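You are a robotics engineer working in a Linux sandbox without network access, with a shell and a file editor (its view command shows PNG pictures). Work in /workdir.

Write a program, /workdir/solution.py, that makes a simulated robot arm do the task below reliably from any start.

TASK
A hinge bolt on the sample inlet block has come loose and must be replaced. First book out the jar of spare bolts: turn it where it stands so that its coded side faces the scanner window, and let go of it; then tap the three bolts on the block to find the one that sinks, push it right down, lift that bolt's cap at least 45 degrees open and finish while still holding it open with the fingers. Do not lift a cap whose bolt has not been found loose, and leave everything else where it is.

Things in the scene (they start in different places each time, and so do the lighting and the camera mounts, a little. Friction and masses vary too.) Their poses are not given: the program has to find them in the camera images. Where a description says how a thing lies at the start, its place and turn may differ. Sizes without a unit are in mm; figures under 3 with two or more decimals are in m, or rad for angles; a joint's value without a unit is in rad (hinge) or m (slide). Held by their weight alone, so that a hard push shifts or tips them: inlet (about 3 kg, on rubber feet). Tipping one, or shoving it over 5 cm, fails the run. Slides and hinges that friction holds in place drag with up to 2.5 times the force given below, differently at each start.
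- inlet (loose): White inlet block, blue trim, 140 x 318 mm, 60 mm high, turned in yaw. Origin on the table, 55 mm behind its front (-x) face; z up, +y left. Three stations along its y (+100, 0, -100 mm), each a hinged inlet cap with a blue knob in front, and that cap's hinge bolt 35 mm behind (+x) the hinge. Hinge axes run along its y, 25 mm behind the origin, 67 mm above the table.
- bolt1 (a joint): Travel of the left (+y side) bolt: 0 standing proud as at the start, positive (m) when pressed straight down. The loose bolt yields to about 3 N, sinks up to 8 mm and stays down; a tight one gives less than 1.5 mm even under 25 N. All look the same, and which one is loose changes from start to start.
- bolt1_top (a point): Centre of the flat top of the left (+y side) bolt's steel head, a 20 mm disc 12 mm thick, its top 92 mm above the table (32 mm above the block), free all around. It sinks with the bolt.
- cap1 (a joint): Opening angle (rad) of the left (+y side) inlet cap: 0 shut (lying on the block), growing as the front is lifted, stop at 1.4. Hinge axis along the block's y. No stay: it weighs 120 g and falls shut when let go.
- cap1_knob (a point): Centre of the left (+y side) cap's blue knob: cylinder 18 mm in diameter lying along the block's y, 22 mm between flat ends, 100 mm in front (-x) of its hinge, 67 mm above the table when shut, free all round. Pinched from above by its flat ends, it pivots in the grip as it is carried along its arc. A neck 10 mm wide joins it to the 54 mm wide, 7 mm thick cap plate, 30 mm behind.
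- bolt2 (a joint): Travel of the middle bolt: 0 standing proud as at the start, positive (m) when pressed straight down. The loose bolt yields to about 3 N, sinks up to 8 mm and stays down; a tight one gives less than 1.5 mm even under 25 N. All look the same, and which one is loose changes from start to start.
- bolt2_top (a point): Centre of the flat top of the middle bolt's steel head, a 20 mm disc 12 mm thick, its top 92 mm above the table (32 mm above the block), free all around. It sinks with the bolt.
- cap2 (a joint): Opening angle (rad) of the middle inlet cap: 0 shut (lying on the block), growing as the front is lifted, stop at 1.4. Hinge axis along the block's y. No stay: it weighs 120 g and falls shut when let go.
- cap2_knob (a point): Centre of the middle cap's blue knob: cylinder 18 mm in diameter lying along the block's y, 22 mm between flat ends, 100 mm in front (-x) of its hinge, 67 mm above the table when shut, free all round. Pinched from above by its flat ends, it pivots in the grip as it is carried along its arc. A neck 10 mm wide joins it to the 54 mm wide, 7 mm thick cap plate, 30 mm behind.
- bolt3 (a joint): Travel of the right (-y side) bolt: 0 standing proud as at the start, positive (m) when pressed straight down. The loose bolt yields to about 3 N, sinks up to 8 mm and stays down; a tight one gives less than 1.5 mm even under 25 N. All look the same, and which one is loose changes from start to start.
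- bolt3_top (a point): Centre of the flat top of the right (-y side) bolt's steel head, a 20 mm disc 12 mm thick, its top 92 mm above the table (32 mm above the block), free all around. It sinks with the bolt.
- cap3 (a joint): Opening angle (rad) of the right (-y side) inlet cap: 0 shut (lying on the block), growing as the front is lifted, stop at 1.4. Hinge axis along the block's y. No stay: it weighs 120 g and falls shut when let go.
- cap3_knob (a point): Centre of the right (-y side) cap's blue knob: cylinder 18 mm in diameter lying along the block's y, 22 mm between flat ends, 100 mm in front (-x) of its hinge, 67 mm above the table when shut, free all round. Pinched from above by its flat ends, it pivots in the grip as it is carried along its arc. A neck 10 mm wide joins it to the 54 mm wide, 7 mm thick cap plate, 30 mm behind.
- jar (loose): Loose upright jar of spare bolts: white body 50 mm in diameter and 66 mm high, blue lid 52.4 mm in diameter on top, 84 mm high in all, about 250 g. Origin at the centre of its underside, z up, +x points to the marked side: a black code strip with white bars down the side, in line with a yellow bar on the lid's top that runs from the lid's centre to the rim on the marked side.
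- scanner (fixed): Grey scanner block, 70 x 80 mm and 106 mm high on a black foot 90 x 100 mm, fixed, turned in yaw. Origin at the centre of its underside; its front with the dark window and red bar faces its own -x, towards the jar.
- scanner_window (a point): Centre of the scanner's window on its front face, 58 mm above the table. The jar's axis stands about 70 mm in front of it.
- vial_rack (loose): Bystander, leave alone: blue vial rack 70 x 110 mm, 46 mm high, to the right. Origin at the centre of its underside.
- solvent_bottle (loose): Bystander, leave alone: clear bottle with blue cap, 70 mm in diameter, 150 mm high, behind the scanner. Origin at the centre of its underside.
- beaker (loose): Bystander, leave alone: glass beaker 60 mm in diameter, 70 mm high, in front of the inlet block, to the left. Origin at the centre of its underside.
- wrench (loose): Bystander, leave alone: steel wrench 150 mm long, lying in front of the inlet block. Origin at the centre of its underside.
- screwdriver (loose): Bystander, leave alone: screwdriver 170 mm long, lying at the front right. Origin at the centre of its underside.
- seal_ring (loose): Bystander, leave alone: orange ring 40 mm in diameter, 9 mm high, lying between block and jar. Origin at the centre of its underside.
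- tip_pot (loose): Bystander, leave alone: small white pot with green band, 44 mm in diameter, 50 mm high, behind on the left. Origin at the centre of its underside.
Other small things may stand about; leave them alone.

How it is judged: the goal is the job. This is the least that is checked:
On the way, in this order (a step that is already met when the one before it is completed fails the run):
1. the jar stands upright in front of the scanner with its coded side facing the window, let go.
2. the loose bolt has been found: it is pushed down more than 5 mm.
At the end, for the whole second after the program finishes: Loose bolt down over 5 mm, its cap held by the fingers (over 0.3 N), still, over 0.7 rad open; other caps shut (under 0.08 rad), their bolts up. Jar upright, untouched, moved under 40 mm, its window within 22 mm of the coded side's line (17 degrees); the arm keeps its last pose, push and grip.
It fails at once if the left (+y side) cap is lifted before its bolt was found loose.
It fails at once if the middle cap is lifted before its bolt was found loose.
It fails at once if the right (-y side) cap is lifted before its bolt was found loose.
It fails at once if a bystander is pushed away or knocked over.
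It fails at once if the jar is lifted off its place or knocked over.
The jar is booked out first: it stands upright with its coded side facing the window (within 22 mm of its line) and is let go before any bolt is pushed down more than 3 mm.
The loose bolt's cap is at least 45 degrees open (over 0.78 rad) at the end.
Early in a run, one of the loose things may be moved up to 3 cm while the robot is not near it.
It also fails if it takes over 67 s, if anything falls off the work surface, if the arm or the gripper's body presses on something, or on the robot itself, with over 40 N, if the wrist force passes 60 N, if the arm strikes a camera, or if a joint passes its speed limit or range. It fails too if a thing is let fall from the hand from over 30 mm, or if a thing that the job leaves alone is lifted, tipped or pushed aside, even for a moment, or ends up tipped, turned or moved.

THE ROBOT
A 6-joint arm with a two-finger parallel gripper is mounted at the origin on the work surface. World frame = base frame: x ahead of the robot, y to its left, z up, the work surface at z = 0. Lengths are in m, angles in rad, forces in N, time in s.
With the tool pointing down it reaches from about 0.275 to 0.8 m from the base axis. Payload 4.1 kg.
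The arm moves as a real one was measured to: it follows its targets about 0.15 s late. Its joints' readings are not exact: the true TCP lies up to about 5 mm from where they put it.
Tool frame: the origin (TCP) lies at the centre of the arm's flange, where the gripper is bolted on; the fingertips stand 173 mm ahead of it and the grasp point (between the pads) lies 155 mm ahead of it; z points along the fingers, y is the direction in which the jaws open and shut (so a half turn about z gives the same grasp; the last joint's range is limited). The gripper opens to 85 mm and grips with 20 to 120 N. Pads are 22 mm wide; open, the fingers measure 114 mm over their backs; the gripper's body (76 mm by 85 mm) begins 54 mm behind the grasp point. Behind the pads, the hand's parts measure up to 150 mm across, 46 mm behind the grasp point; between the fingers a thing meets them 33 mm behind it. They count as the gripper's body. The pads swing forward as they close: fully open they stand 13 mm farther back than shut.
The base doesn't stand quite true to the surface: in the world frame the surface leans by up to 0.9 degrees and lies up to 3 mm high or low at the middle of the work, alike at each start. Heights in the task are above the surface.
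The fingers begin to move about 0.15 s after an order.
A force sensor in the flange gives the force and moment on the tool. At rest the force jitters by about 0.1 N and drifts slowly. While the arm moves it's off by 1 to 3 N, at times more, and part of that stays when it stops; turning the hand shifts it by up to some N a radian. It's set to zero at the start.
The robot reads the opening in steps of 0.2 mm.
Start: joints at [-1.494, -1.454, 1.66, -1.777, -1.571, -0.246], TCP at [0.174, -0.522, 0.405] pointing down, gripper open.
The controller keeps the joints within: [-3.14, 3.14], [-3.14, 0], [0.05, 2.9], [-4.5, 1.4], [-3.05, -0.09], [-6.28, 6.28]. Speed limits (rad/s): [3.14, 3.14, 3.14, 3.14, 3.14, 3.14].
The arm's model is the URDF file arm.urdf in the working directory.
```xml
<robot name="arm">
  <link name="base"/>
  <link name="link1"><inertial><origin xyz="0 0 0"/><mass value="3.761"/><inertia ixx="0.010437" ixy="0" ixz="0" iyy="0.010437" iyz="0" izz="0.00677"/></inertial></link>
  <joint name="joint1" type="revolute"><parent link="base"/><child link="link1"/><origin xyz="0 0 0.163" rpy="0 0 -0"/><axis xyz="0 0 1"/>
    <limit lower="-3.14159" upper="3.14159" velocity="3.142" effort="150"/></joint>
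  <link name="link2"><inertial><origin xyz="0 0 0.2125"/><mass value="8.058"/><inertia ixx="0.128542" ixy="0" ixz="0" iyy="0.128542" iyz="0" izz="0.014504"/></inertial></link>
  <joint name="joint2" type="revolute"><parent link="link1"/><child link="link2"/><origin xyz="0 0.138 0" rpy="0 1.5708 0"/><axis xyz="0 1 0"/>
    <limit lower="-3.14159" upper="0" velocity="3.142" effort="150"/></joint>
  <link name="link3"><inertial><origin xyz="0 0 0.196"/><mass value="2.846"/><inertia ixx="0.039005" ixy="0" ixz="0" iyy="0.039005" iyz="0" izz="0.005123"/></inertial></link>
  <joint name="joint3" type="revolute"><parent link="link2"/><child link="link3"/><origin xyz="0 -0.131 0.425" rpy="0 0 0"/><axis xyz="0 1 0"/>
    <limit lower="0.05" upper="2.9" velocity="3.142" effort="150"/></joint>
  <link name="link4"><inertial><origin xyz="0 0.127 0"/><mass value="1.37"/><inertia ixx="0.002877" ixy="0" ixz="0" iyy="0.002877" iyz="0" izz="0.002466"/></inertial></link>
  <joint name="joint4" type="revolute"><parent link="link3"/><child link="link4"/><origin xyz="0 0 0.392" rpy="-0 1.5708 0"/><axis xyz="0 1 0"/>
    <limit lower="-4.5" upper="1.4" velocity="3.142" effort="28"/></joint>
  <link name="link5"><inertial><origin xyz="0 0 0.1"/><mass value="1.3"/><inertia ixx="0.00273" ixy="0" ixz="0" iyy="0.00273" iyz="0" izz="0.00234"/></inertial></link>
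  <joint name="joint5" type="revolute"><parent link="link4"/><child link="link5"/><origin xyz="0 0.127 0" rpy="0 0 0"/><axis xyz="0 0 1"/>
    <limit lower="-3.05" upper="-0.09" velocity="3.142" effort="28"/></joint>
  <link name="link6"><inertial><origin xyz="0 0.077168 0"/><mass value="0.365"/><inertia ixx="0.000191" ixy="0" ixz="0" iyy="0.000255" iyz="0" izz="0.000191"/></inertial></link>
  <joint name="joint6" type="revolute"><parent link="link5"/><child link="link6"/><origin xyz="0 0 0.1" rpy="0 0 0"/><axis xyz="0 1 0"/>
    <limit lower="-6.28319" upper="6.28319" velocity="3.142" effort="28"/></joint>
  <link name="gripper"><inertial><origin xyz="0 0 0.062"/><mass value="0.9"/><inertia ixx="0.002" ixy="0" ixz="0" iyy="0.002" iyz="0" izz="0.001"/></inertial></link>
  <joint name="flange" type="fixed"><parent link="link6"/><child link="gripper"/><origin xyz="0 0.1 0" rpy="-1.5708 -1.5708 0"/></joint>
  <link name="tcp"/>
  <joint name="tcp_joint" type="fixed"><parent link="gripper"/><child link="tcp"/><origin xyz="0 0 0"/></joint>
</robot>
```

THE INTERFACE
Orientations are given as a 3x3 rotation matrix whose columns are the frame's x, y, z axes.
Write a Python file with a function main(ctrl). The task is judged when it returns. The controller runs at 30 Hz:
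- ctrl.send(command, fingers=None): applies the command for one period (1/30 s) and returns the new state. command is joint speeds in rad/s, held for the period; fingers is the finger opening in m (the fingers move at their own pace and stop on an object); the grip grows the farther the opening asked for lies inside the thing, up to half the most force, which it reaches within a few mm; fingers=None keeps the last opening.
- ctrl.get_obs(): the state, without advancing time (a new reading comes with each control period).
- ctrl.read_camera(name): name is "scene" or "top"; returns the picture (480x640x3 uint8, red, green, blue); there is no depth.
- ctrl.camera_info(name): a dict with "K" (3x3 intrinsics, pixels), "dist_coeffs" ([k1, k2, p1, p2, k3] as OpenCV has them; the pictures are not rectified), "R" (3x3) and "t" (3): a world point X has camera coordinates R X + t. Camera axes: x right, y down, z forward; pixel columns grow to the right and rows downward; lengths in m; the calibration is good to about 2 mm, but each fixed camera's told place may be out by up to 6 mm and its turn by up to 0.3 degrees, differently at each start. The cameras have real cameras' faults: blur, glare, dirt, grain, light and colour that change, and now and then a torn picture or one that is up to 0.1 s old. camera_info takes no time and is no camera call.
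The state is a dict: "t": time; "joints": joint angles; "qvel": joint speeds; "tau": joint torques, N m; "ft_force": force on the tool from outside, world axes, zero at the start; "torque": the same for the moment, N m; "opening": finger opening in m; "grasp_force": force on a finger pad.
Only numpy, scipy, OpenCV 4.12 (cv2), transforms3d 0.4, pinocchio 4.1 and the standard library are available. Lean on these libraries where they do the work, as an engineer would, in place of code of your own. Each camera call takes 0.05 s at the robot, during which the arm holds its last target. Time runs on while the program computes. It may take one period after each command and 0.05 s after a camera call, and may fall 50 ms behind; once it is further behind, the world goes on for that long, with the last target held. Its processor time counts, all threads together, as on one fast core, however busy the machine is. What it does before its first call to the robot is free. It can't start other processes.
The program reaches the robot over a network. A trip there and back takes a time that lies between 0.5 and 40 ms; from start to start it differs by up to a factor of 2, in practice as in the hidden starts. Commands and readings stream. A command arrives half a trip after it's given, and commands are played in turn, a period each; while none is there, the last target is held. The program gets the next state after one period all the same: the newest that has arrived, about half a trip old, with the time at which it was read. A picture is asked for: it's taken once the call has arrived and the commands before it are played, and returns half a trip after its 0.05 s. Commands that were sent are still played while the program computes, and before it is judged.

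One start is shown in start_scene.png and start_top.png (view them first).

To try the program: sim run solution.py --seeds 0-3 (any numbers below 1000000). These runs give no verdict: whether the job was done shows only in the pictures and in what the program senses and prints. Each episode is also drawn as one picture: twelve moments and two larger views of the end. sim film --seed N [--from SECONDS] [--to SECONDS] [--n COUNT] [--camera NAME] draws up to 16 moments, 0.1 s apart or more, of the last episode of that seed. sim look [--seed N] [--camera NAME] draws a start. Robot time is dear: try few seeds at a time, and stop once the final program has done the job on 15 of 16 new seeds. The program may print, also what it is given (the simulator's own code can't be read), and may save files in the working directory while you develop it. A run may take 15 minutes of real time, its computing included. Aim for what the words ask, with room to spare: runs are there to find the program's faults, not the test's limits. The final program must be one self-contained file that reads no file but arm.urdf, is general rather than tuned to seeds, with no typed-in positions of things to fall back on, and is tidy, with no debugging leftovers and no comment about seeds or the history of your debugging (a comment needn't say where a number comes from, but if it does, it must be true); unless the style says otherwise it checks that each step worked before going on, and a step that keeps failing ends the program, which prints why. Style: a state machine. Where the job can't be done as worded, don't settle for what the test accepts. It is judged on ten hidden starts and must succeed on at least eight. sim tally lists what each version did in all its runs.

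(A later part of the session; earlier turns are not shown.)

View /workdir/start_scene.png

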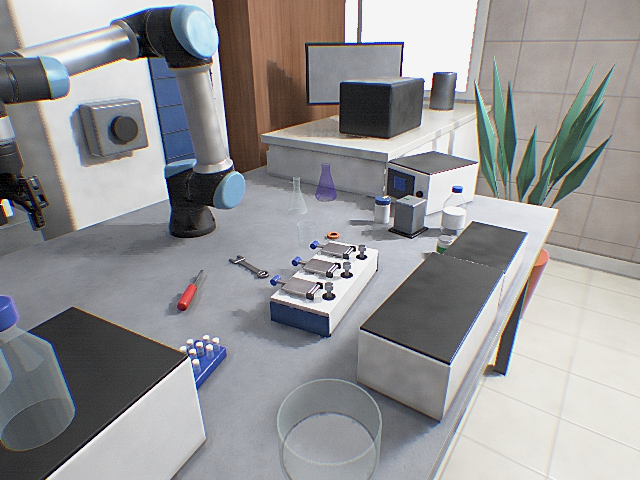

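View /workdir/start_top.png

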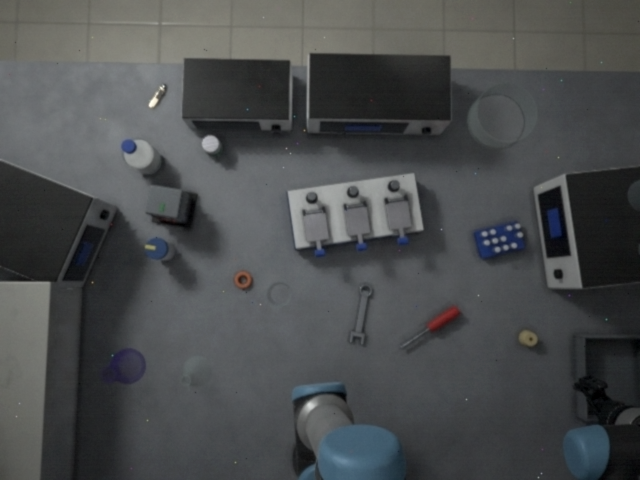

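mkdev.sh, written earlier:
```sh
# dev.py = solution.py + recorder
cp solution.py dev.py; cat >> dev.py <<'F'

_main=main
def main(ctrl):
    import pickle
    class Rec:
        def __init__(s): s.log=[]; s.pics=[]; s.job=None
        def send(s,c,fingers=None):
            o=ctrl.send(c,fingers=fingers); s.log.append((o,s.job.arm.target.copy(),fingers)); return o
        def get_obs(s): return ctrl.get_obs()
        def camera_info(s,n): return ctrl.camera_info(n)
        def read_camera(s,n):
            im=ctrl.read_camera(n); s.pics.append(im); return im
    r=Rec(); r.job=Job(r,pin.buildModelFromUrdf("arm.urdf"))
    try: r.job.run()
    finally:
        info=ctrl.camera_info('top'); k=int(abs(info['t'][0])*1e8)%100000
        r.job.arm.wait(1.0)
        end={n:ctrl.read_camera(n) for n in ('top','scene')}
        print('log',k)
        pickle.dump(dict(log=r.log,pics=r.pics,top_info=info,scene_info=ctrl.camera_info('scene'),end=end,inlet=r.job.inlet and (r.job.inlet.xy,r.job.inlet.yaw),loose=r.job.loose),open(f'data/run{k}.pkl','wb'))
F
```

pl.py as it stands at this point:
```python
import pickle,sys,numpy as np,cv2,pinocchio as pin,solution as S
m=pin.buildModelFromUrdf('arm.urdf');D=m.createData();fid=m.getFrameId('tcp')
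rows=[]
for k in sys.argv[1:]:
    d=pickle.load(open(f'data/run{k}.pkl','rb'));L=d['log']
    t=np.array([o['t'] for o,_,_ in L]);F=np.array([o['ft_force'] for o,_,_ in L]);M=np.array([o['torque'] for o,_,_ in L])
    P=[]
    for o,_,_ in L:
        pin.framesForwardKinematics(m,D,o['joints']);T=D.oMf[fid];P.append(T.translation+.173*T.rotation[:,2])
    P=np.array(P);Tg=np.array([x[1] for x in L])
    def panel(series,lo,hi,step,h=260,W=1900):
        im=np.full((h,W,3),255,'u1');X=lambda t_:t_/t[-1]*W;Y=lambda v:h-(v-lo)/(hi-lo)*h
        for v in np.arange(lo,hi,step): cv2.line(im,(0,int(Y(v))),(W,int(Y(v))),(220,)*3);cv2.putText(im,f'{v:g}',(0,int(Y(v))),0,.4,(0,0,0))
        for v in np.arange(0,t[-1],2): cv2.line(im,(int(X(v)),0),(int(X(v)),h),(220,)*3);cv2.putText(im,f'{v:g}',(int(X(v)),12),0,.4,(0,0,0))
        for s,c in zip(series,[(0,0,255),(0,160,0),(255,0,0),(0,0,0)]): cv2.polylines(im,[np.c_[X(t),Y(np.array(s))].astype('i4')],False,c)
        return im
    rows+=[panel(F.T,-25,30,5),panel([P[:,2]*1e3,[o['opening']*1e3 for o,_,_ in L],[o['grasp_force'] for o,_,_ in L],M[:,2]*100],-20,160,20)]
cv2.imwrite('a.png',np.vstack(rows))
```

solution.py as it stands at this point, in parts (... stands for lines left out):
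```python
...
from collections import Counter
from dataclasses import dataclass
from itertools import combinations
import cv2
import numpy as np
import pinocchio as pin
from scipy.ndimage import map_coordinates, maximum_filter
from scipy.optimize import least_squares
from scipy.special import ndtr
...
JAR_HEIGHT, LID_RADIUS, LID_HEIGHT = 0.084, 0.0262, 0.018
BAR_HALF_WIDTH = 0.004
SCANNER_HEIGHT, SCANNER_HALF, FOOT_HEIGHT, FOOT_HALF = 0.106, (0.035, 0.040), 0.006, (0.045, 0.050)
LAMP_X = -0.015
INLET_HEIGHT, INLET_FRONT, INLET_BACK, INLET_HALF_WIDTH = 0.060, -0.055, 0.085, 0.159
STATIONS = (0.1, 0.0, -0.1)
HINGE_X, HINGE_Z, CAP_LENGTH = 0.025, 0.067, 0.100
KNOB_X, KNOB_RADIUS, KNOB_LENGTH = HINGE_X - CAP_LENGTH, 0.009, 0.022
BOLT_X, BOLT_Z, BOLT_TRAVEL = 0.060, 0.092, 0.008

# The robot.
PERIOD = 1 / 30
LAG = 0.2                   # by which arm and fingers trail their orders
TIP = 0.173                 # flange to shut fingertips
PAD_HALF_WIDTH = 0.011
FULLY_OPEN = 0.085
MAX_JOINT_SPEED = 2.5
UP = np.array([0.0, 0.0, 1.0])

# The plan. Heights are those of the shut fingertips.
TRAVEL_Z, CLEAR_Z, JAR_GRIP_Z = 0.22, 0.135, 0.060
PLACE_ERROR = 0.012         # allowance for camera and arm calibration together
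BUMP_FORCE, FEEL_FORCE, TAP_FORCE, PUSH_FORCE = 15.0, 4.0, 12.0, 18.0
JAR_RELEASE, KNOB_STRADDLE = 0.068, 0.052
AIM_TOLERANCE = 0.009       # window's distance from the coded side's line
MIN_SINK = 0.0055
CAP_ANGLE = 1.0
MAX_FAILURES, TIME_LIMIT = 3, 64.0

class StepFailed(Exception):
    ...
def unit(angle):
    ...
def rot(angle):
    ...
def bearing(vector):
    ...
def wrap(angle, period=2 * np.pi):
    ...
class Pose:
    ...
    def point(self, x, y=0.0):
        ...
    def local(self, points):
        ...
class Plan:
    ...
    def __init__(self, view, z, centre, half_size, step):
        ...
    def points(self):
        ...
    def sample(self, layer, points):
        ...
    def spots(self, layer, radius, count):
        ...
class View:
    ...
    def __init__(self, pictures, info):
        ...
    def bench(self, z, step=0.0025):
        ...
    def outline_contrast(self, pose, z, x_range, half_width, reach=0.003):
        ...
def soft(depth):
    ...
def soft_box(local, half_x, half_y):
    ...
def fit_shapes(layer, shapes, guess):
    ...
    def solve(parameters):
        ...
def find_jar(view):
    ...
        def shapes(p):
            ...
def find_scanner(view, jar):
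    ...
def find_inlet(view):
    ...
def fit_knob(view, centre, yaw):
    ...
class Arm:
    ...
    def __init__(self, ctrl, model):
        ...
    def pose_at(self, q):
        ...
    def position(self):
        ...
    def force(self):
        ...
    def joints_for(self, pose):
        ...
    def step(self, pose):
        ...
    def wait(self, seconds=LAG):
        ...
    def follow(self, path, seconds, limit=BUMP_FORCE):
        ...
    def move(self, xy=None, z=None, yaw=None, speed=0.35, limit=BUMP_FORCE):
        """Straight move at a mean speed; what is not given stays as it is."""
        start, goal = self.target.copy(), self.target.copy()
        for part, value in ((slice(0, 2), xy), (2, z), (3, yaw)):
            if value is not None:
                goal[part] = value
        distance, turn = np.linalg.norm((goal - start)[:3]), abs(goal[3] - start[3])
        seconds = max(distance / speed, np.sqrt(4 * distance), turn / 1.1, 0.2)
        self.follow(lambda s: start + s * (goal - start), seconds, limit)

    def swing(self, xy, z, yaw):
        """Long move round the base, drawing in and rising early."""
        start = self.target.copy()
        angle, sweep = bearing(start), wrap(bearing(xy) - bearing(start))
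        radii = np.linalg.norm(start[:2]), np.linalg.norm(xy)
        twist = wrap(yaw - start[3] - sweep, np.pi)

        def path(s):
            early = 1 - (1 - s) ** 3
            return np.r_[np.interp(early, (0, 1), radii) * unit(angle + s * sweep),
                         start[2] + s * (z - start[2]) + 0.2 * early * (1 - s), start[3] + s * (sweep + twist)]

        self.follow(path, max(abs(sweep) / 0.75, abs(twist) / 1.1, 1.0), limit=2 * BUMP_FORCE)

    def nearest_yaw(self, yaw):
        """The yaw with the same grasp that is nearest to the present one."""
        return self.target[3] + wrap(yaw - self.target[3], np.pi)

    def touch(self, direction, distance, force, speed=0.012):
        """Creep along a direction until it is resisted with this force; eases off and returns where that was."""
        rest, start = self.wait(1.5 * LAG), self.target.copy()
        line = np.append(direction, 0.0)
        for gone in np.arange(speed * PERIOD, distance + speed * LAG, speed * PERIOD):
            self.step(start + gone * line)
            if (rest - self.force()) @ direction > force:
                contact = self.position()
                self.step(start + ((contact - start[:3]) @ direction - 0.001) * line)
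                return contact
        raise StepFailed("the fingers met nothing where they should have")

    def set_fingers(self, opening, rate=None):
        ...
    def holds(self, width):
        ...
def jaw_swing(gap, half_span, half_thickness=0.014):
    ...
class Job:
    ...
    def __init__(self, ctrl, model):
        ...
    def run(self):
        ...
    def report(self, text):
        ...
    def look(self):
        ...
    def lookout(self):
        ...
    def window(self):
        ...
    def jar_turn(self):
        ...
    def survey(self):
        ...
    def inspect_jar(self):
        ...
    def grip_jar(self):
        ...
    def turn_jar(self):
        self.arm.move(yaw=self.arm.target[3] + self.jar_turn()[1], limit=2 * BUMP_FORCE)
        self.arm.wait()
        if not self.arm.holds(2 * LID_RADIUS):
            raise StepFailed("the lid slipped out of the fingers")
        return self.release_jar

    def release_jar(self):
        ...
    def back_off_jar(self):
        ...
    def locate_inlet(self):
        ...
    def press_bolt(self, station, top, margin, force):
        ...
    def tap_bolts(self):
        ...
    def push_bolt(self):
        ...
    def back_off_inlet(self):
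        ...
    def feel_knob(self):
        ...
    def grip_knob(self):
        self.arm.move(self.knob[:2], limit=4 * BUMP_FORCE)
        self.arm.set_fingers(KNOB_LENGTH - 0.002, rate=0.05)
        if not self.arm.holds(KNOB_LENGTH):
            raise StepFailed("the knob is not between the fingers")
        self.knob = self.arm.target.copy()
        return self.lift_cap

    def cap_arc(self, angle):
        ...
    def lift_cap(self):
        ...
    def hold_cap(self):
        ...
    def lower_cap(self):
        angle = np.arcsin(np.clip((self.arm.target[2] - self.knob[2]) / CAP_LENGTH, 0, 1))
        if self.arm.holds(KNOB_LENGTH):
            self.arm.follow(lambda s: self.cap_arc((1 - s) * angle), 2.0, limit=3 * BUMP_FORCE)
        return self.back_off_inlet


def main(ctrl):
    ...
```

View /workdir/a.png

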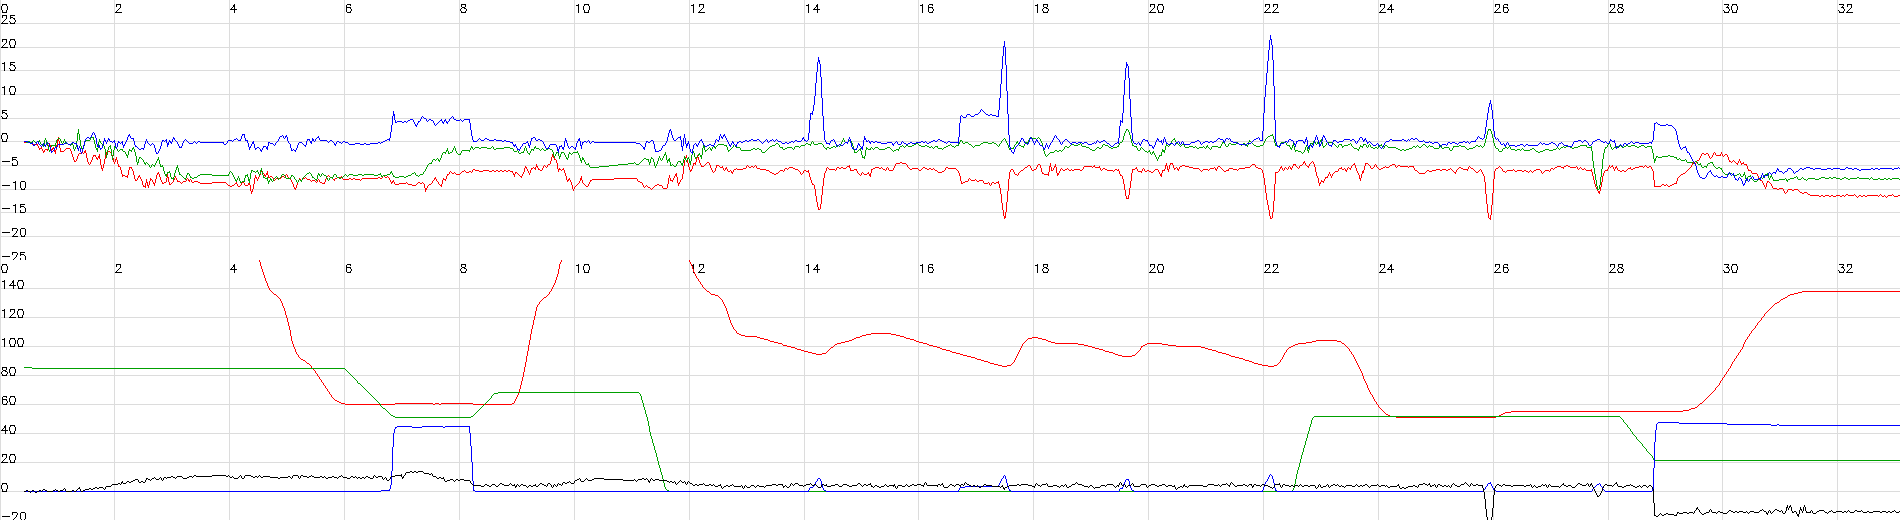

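```bash
cd /workdir; python3 - <<'E'
s=open('solution.py').read()
s=s.replace("= 15.0, 4.0, 12.0, 18.0","= 15.0, 5.5, 12.0, 18.0")
s=s.replace("(goal - start), seconds, limit)","(goal - start), seconds, limit + BIAS_PER_RADIAN * turn)")
s=s.replace("MAX_JOINT_SPEED = 2.5\n","MAX_JOINT_SPEED = 2.5\nBIAS_PER_RADIAN = 8.0       # allowance for the force sensor's shift as the hand turns\n")
s=s.replace("force, speed=0.012)","force, speed=0.009)")
s=s.replace("KNOB_LENGTH - 0.002, rate","KNOB_LENGTH - 0.0012, rate")
s=s.replace("limit=2 * BUMP_FORCE)\n\n    def nearest","limit=3 * BUMP_FORCE)\n\n    def nearest")
open('solution.py','w').write(s)
E
cat > an.py <<'E'
import pickle,sys,numpy as np,cv2,solution as S
rows=[]
for k in sys.argv[1:]:
    d=pickle.load(open(f'data/run{k}.pkl','rb'));P=d['pics'];print(k)
    P=[p for p in P]
    for i in range(0,len(P)-4,5):
        v=S.View(P[i:i+5],d['top_info']); o=[]
        for f in (S.find_jar,S.find_inlet):
            try: p=f(v);o+=[(p.xy*1e3).round(1),round(np.degrees(p.yaw),1)]
            except S.StepFailed: o+=['-']
        print('   ',*o)
    try:
        v=S.View([d['end']['top']],d['top_info']);p=S.find_jar(v);print('    end',(p.xy*1e3).round(1),round(np.degrees(p.yaw),1))
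    except S.StepFailed: pass
    o=d['log'][-1][0];print('    final opening',o['opening'],'grip',round(o['grasp_force'],1))
    md=lambda i:np.median(P[i:i+5],0).astype('u1')
    c=lambda im:im[90:400,90:570]
    sc=cv2.resize(d['end']['scene'][170:350,230:430],(344,310),interpolation=cv2.INTER_CUBIC)
    r=np.hstack([c(md(0)),c(md(10)),c(d['end']['top']),sc]); r=(255*(r/np.percentile(r,99.5)).clip(0,1)).astype('u1'); cv2.putText(r,k,(5,15),0,.5,(255,0,0)); rows.append(r)
cv2.imwrite('b.png',np.vstack(rows)[...,::-1])
E
sh mkdev.sh; sim run dev.py --seeds 1-6 | tee out.txt; K=$(awk '$1=="log"{print $2}' out.txt); python3 an.py $K; python3 pl.py $(echo $K | cut -d' ' -f1-3)
```

View /workdir/b.png

View /workdir/a.png

```text
seed 1: ran (48.73 s, 0.82 s of it while the program computed)
  peaks (forces smoothed over 0.04 s; joint_speed as a share of its limit): {'wrist_N': 21.13, 'joint_speed': 0.63}
  printed:
      3.4 s  jar -90 deg from the window, line off by -72 mm
     10.9 s  jar -9 deg from the window, line off by -12 mm
     17.1 s  jar -7 deg from the window, line off by -9 mm
     23.4 s  jar -6 deg from the window, line off by -8 mm
     23.4 s  inlet at [ 0.618 -0.019], yaw -2 deg
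     33.2 s  bolts resist at [87.5 93.9 93. ] mm
     36.4 s  bolt 1 is loose and stands 7.4 mm below the others
     42.0 s  knob felt [ 3.1 -8.3] mm from where it was seen
     46.2 s  done: holding cap 1 open by 57 deg
    log 70392
seed 2: ran (35.95 s, 0.57 s of it while the program computed)
  peaks (forces smoothed over 0.04 s; joint_speed as a share of its limit): {'wrist_N': 23.92, 'joint_speed': 0.62}
  printed:
      3.4 s  jar -66 deg from the window, line off by -69 mm
     10.5 s  jar -5 deg from the window, line off by -6 mm
     10.5 s  inlet at [ 0.568 -0.119], yaw +11 deg
     20.5 s  bolts resist at [87.  93.4 92.3] mm
     23.8 s  bolt 1 is loose and stands 7.6 mm below the others
     29.3 s  knob felt [-3.4 -2.1] mm from where it was seen
     33.5 s  done: holding cap 1 open by 57 deg
    log 50917
seed 3: ran (37.21 s, 0.45 s of it while the program computed)
  peaks (forces smoothed over 0.04 s; joint_speed as a share of its limit): {'wrist_N': 22.3, 'joint_speed': 0.64}
  printed:
      3.0 s  jar -89 deg from the window, line off by -70 mm
     10.5 s  jar +0 deg from the window, line off by +0 mm
     10.5 s  inlet at [ 0.584 -0.06 ], yaw +13 deg
     21.1 s  bolts resist at [95.1 86.6 93. ] mm
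     24.0 s  bolt 2 is loose and stands 7.6 mm below the others
     30.6 s  knob felt [1.1 2.4] mm from where it was seen
     34.8 s  done: holding cap 2 open by 57 deg
    log 32651
seed 4: ran (37.24 s, 0.45 s of it while the program computed)
  peaks (forces smoothed over 0.04 s; joint_speed as a share of its limit): {'wrist_N': 25.72, 'joint_speed': 0.63}
  printed:
      3.4 s  jar -90 deg from the window, line off by -68 mm
     10.8 s  jar -3 deg from the window, line off by -4 mm
     10.8 s  inlet at [ 0.511 -0.083], yaw -30 deg
     20.6 s  bolts resist at [86.7 93.5 92.7] mm
     23.9 s  bolt 1 is loose and stands 7.8 mm below the others
     30.6 s  knob felt [ 6.1 -1.1] mm from where it was seen
     34.8 s  done: holding cap 1 open by 57 deg
    log 55461
seed 5: ran (37.23 s, 0.27 s of it while the program computed)
  peaks (forces smoothed over 0.04 s; joint_speed as a share of its limit): {'wrist_N': 22.18, 'joint_speed': 0.62}
  printed:
      3.3 s  jar -73 deg from the window, line off by -74 mm
     10.4 s  jar -5 deg from the window, line off by -7 mm
     10.4 s  inlet at [ 0.575 -0.123], yaw -17 deg
     21.5 s  bolts resist at [94.  85.6 92.2] mm
     24.4 s  bolt 2 is loose and stands 7.6 mm below the others
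     30.6 s  knob felt [ 1.3 -1.6] mm from where it was seen
     34.8 s  done: holding cap 2 open by 57 deg
    log 24981
seed 6: ran (37.74 s, 0.47 s of it while the program computed)
  peaks (forces smoothed over 0.04 s; joint_speed as a share of its limit): {'wrist_N': 23.14, 'joint_speed': 0.64}
  printed:
      3.2 s  jar -116 deg from the window, line off by -63 mm
     11.4 s  jar -3 deg from the window, line off by -4 mm
     11.4 s  inlet at [ 0.562 -0.026], yaw +12 deg
     21.9 s  bolts resist at [95.6 86.9 93.3] mm
     24.9 s  bolt 2 is loose and stands 7.7 mm below the others
     31.1 s  knob felt [ 1.2 -0.9] mm from where it was seen
     35.3 s  done: holding cap 2 open by 57 deg
    log 62804
seed 1 drawn, picture: /workdir/pics/film_23_1.png
seed 2 drawn, picture: /workdir/pics/film_23_2.png
seed 3 drawn, picture: /workdir/pics/film_23_3.png
seed 4 drawn, picture: /workdir/pics/film_23_4.png
seed 5 drawn, picture: /workdir/pics/film_23_5.png
seed 6 drawn, picture: /workdir/pics/film_23_6.png
6 run
70392
    [492.3 355.6] 96.2 [617.8 -19.1] -2.1
    [492.3 355.6] 96.3 [617.8 -19.1] -2.1
    [487.4 364.2] 8.6 [617.9 -19.1] -2.1
    [486.5 372.4] 0.4 [617.9 -19.1] -2.1
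    [486.  380.9] -6.8 [617.9 -19.2] -2.1
    [486.  380.9] -6.8 [617.9 -19.1] -2.1
    end [486.  380.8] -6.4
    final opening 0.021359999999999997 grip 28.3
50917
    [395.5 279.1] 49.5 [ 567.8 -119.3] 11.2
    [395.4 279. ] 49.6 [ 567.8 -119.4] 11.2
    [396.2 284.8] 344.3 [ 567.9 -119.4] 11.2
    [396.2 284.8] 344.4 [ 567.8 -119.3] 11.2
    end [396.  284.6] 345.1
    final opening 0.021359999999999997 grip 27.8
32651
    [543.2 244.4] 83.3 [583.8 -59.9] 12.9
    [543.3 244.3] 83.4 [583.7 -59.9] 12.9
    [543.1 239.7] -2.2 [583.7 -59.9] 12.9
    [543.1 239.7] -2.2 [583.7 -60. ] 12.9
    end [543.1 239.7] -2.4
    final opening 0.021359999999999997 grip 27.9
55461
    [456.2 320.3] 80.1 [511.1 -83.2] -30.4
    [456.3 320.3] 80.3 [511.2 -83.2] -30.4
    [454.  321.1] -6.3 [511.2 -83.2] -30.4
    [454. 321.] -6.3 [511.2 -83.2] -30.4
    end [454. 321.] -6.2
    final opening 0.021359999999999997 grip 28.1
24981
    [496.9 388.6] 54.3 [ 574.6 -122.8] -16.9
    [496.9 388.7] 54.3 [ 574.5 -122.8] -16.9
    [497.  390.1] 345.0 [ 574.6 -122.8] -16.9
    [497.1 390.1] 345.0 [ 574.6 -122.8] -16.9
    end [497.  390.1] 345.1
    final opening 0.021359999999999997 grip 27.8
62804
    [525.1 291.3] 117.5 [562.1 -26.1] 12.3
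    [525.1 291.2] 117.4 [562.1 -26.1] 12.3
    [522.9 290.3] 5.6 [562.1 -26. ] 12.3
    [523.  290.6] 4.7 [562. -26.] 12.2
    end [522.9 290.4] 5.4
    final opening 0.021359999999999997 grip 28.1
```

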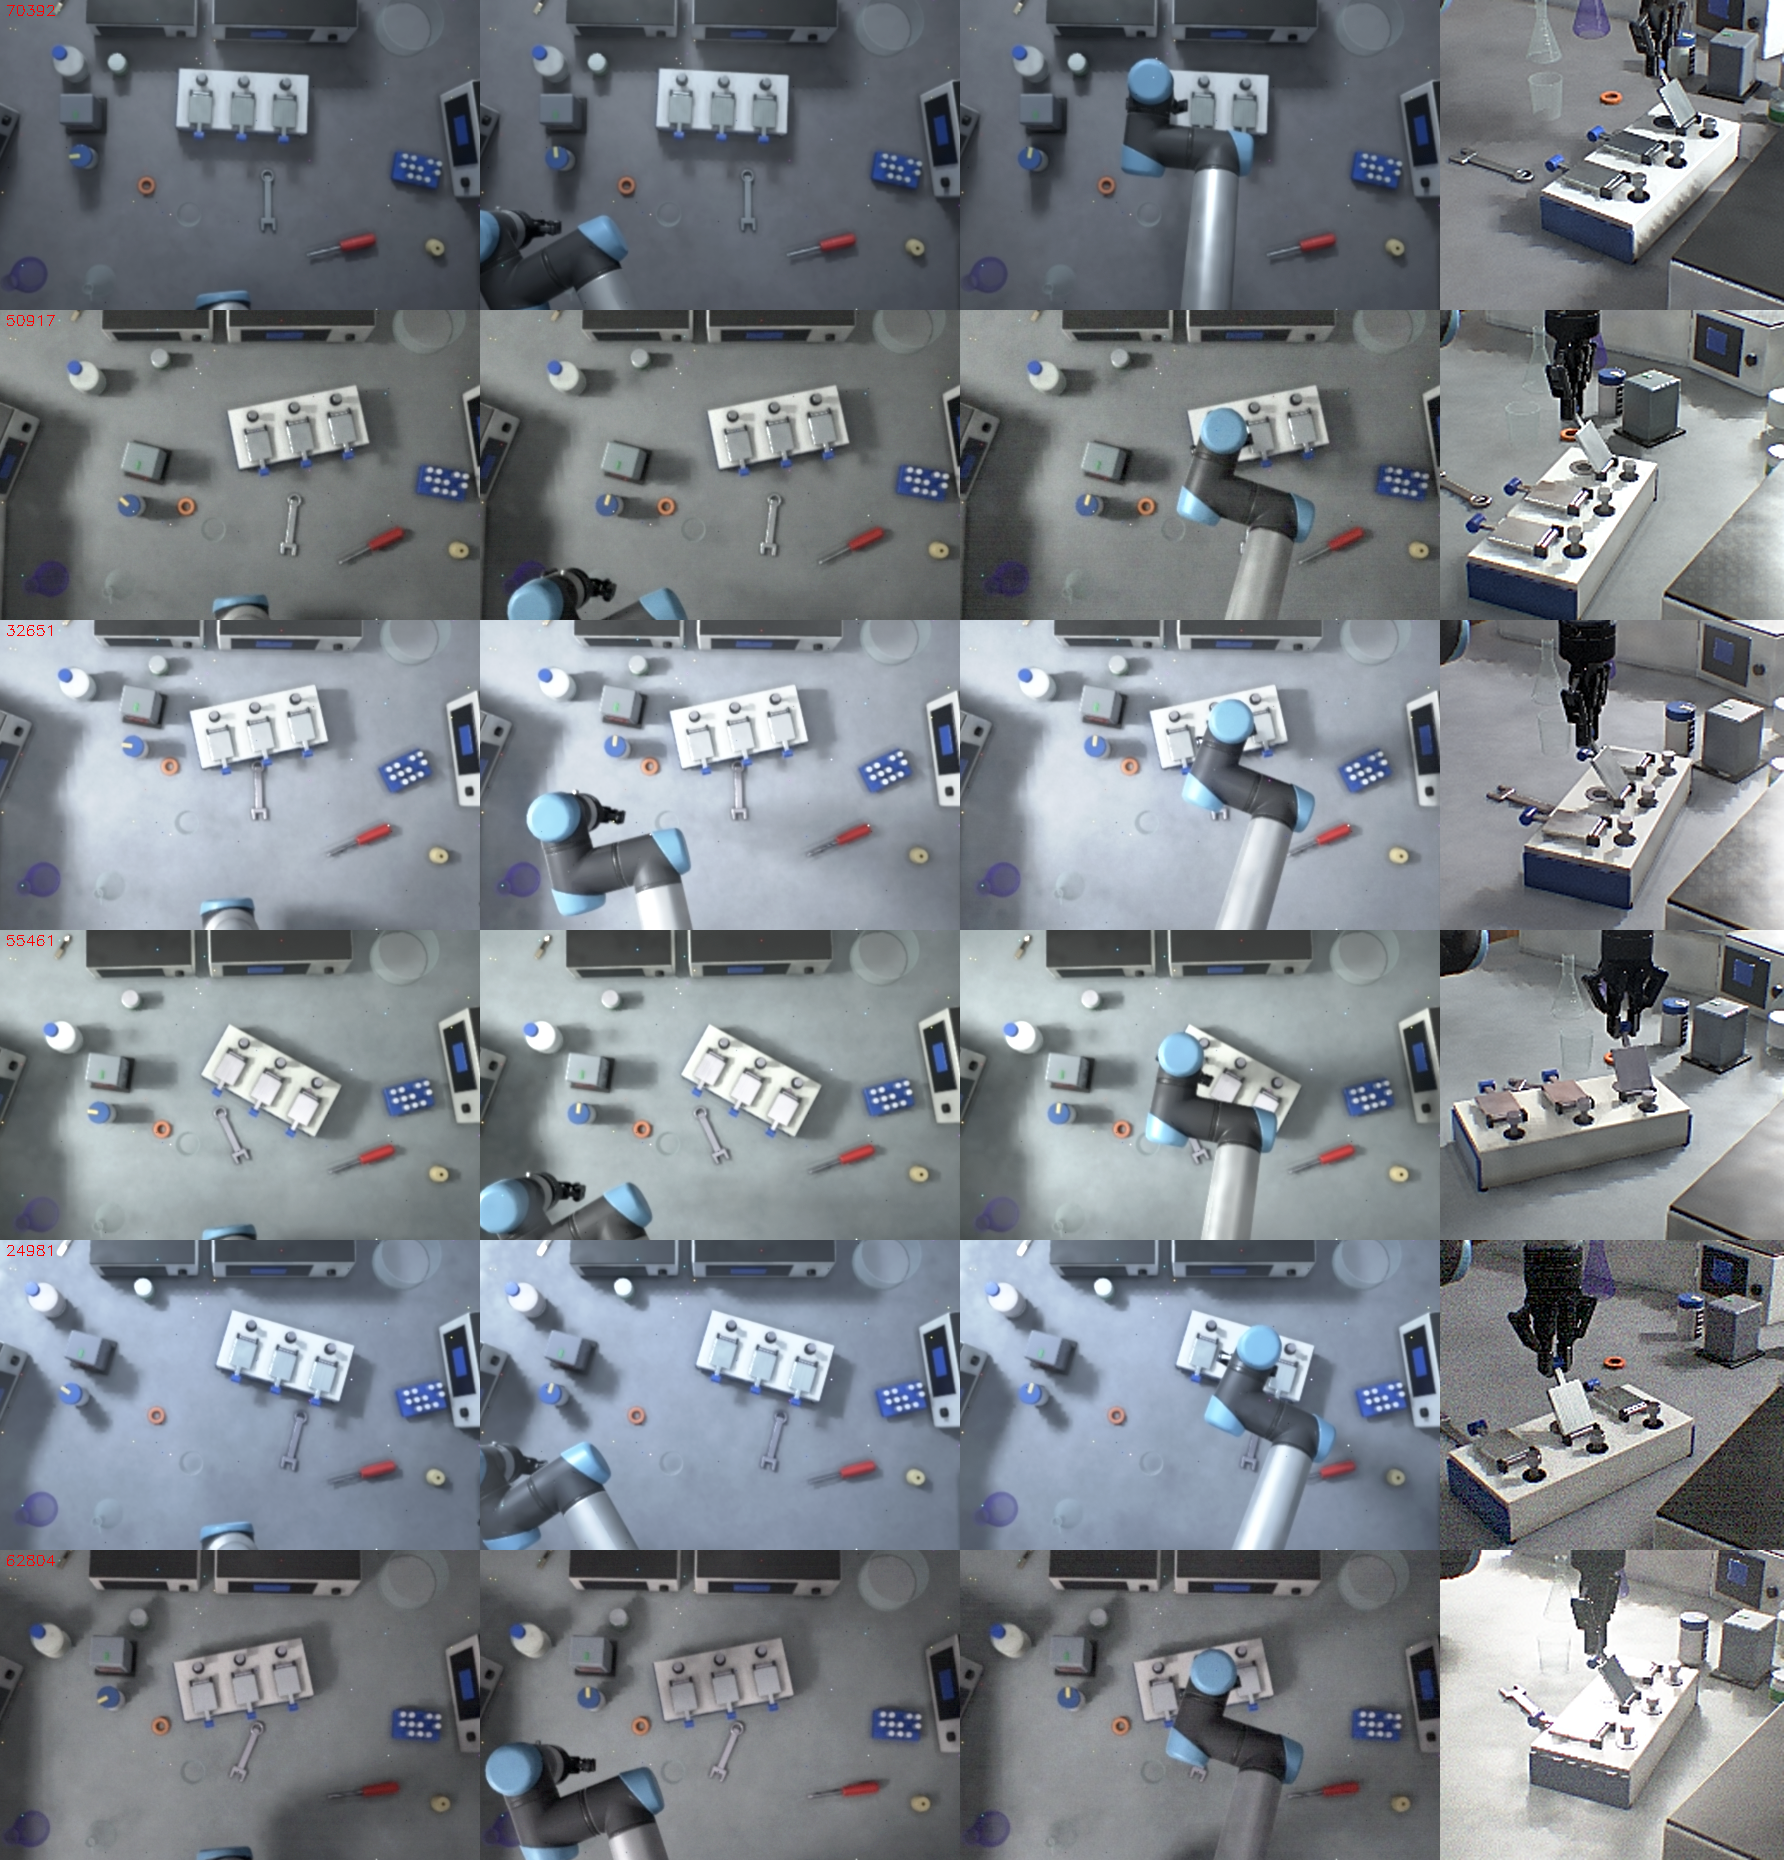

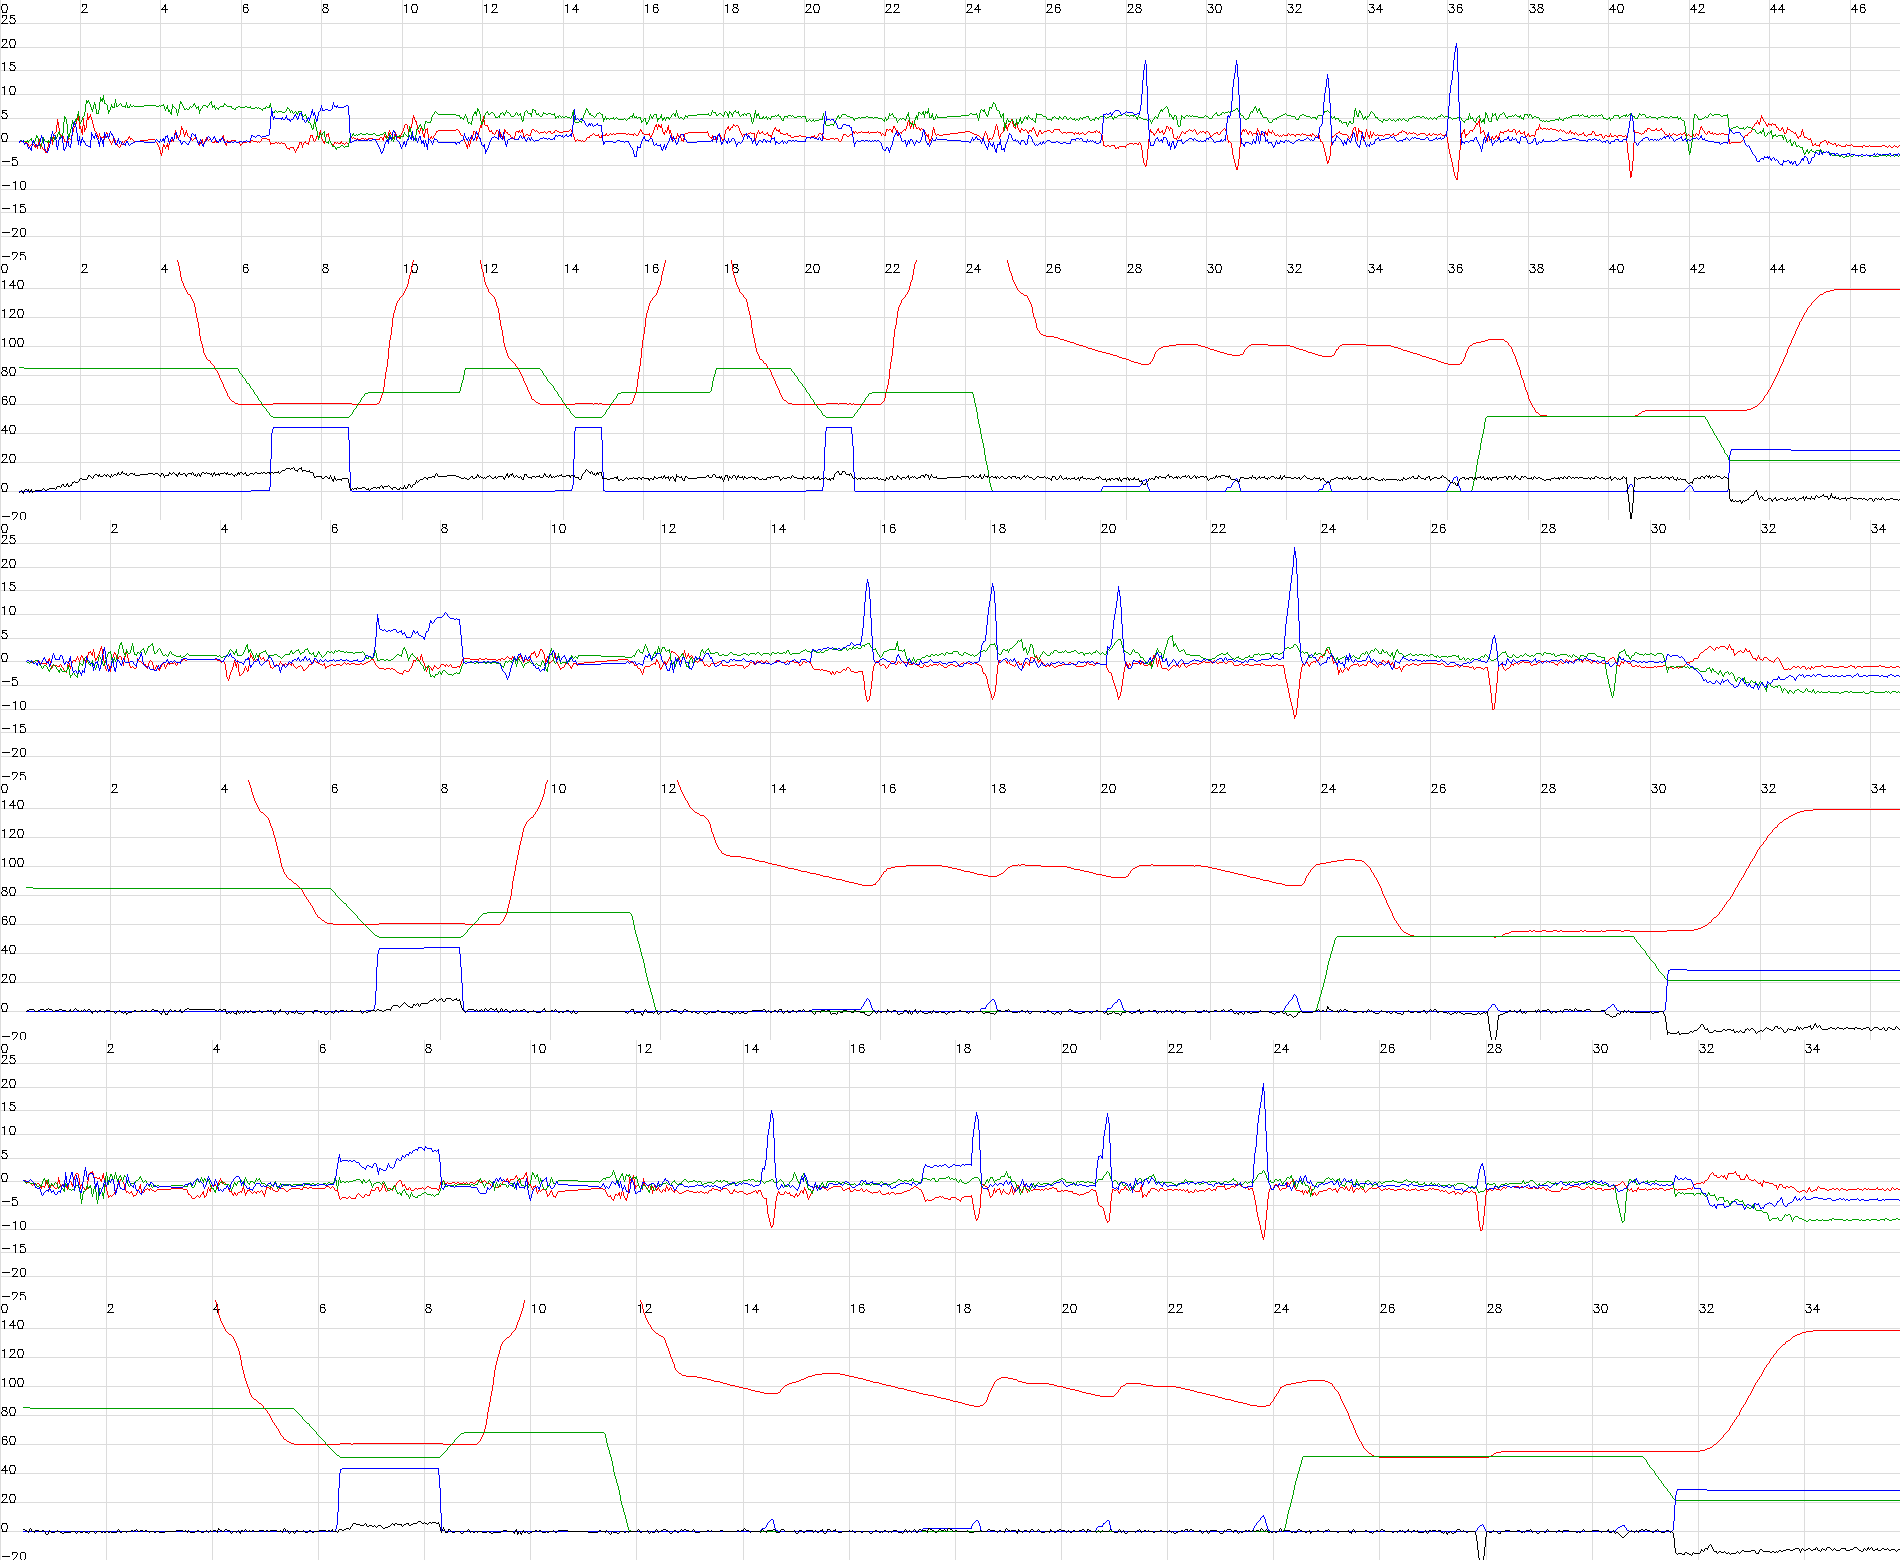

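```bash
cd /workdir; python3 - <<'E'
import pickle,numpy as np,cv2,solution as S
np.set_printoptions(linewidth=220,precision=2,suppress=True)
R=[]
for k in "70392 50917 32651 55461 24981 62804 24606".split():
    d=pickle.load(open(f'data/run{k}.pkl','rb'));L=d['log']
    idx=[i for i in range(1,len(L)-1) if L[i-1][2]==0.085 and L[i][2]<0.085]
    for i in idx[:2]:
        jaw=S.unit(L[i][1][3]+np.pi/2)
        F=np.array([L[j][0]['ft_force'][:2]@jaw for j in range(i,i+32)]);o=np.array([L[j][0]['opening'] for j in range(i,i+32)])
        M=np.array([L[j][0]['torque'][:2]@S.unit(L[i][1][3]) for j in range(i,i+32)])
        print(k,'F',F-F[6:10].mean());print('      M',(M-M[6:10].mean())/.165)
    P=d['pics'];a,b=[np.median(P[i:i+5],0) for i in (0,10)]
    R.append(cv2.resize(np.clip(abs(a/a.mean()-b/b.mean())*300,0,255).astype('u1'),(480,360)))
print((o*1e3).round(1))
R.append(R[0]*0);cv2.imwrite('a.png',np.vstack([np.hstack(R[:4]),np.hstack(R[4:])]))
E
```

View /workdir/a.png

```text
70392 F [-0.55 -0.73 -0.73 -0.14  0.13  0.    0.2  -0.04 -0.19  0.03 -0.08 -0.2  -0.09  0.04 -0.56 -0.44 -0.45 -0.3  -0.31 -0.29 -0.29 -0.67 -1.09 -0.83 -0.77 -0.55 -0.63 -0.57  0.79 -0.69 -1.07 -0.89]
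      M [ 0.03  0.02 -0.05 -0.02 -0.04  0.09  0.01  0.04  0.03 -0.08  0.    0.01 -0.04  0.02 -1.52 -1.31 -1.28 -1.15 -1.31 -1.12 -1.14 -1.24 -1.22 -1.16 -1.24 -1.23 -1.24 -1.22  0.91 -0.1  -0.95 -1.02]
70392 F [ 0.63 -0.09  0.07 -0.39 -0.51 -0.25  0.25  0.01 -0.16 -0.1  -0.02 -0.03 -0.19 -0.04  0.02 -1.02 -0.6  -0.85 -0.44 -0.67 -0.53 -0.81 -0.64 -0.56 -0.87 -0.8  -1.02 -0.82  0.76 -1.46 -1.63 -1.67]
      M [ 0.02 -0.04 -0.06 -0.02 -0.09 -0.07  0.05  0.01  0.01 -0.07  0.02 -0.03 -0.06 -0.07 -0.04 -1.34 -1.27 -1.31 -1.29 -1.28 -1.3  -1.26 -1.27 -1.22 -1.3  -1.27 -1.35 -1.25  0.93 -2.52 -2.38 -2.39]
50917 F [-0.98 -0.57  0.01 -0.22 -0.12 -0.42  0.13 -0.14  0.03 -0.02 -0.06 -0.43 -0.1  -0.35 -0.43 -0.33 -0.47 -0.28 -0.29 -0.37 -0.32 -0.13 -0.47 -1.6  -1.71 -1.25 -1.73 -1.49  0.11 -2.   -1.9  -1.65]
      M [ 0.06 -0.01 -0.01 -0.04 -0.01 -0.04 -0.   -0.02  0.05 -0.03 -0.07 -0.03  0.06 -0.04  0.05  0.01 -0.03 -0.01  0.09  0.04 -0.02  0.02 -0.02 -1.5  -1.73 -1.52 -1.68 -1.61  1.13 -2.2  -2.21 -2.12]
32651 F [ 0.38  0.1  -0.08  0.05  0.15  0.21  0.06  0.12  0.17 -0.35  0.18  0.24  0.28  0.02  0.32  0.13  0.02  0.29  0.06  0.15  0.19  0.21  0.05  0.24  0.26  0.12  0.32  1.81 -0.59  2.09  1.27  1.34]
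      M [ 0.07  0.03 -0.03  0.01 -0.05 -0.04 -0.05  0.03  0.01  0.02  0.07  0.01 -0.01 -0.02  0.06 -0.07  0.02 -0.03 -0.02  0.01  0.   -0.04 -0.    0.05 -0.02  0.01 -0.01  1.9  -1.15  2.98  1.93  2.01]
55461 F [ 0.14  0.13 -0.13 -0.3  -0.07  0.26 -0.08  0.03 -0.06  0.11  0.32  0.37  0.3   0.08 -0.05  0.    0.02  0.11  0.14 -0.22 -0.3   0.01 -0.9  -1.29 -0.84 -0.96 -1.47 -1.39 -0.13 -1.28 -1.89 -1.74]
      M [ 0.02  0.07  0.07 -0.03  0.03 -0.01 -0.11 -0.01  0.07  0.05 -0.03 -0.05 -0.03 -0.03  0.01 -0.08  0.02 -0.12 -0.1  -0.05 -0.09 -0.05 -1.5  -1.55 -1.56 -1.5  -1.56 -1.51  0.37 -1.58 -2.01 -2.06]
24981 F [-0.05 -0.24  0.21  0.14 -0.17 -0.15 -0.08 -0.08  0.05  0.11  0.02  0.08 -0.12  0.36  0.11  0.16  0.12  0.13  0.23  0.04  0.06  0.33  0.24  0.41  0.09 -1.95 -0.64 -0.67  1.06 -1.33 -1.69 -1.63]
      M [-0.17 -0.2  -0.1  -0.17 -0.12 -0.15 -0.07  0.04 -0.03  0.06  0.06  0.02 -0.    0.    0.03  0.03  0.02 -0.02  0.02 -0.05  0.02 -0.06 -0.06  0.04 -0.02 -3.17 -1.31 -1.65  0.72 -2.45 -2.64 -2.58]
62804 F [-0.32 -0.43 -0.52  0.04 -0.08  0.14 -0.01  0.05 -0.1   0.06 -0.17 -0.05 -0.04  0.36  0.    0.05  0.12  0.    0.06  0.1   0.2   0.22  0.07 -0.07 -1.49 -0.9  -1.23 -0.9   0.92 -0.13 -0.35 -0.7 ]
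      M [-0.1  -0.1  -0.15 -0.13 -0.09 -0.04 -0.02 -0.06  0.02  0.07 -0.02  0.04  0.05  0.03  0.    0.01  0.07  0.09 -0.05  0.    0.01  0.08  0.07  0.04 -2.83 -1.47 -1.43 -1.4   1.16  1.07 -0.11 -0.12]
24606 F [-0.54 -0.75 -0.77 -0.23  0.05 -0.12  0.1   0.05 -0.16  0.01 -0.1   0.02  0.15 -0.17  0.01 -0.02 -0.02  0.03  0.03 -0.1  -0.12 -0.08  0.17 -0.29 -0.62 -0.34 -0.17  0.03  1.17 -0.04  0.3   0.25]
      M [ 0.01 -0.08 -0.07 -0.01  0.1  -0.01 -0.01 -0.    0.02 -0.01  0.03  0.01 -0.05  0.04 -0.02  0.02 -0.04 -0.02 -0.04 -0.03 -0.01  0.04  0.04 -0.65 -0.5  -0.51 -0.54 -0.58  1.31  0.92  0.32  0.07]
[85.1 85.1 85.1 85.1 84.2 82.8 81.5 80.1 78.9 77.4 76.2 74.8 73.5 72.1 70.8 69.4 68.2 66.7 65.5 64.1 62.8 61.4 60.2 58.7 57.5 56.2 54.8 53.6 52.2 51.4 51.3 51.3]
```

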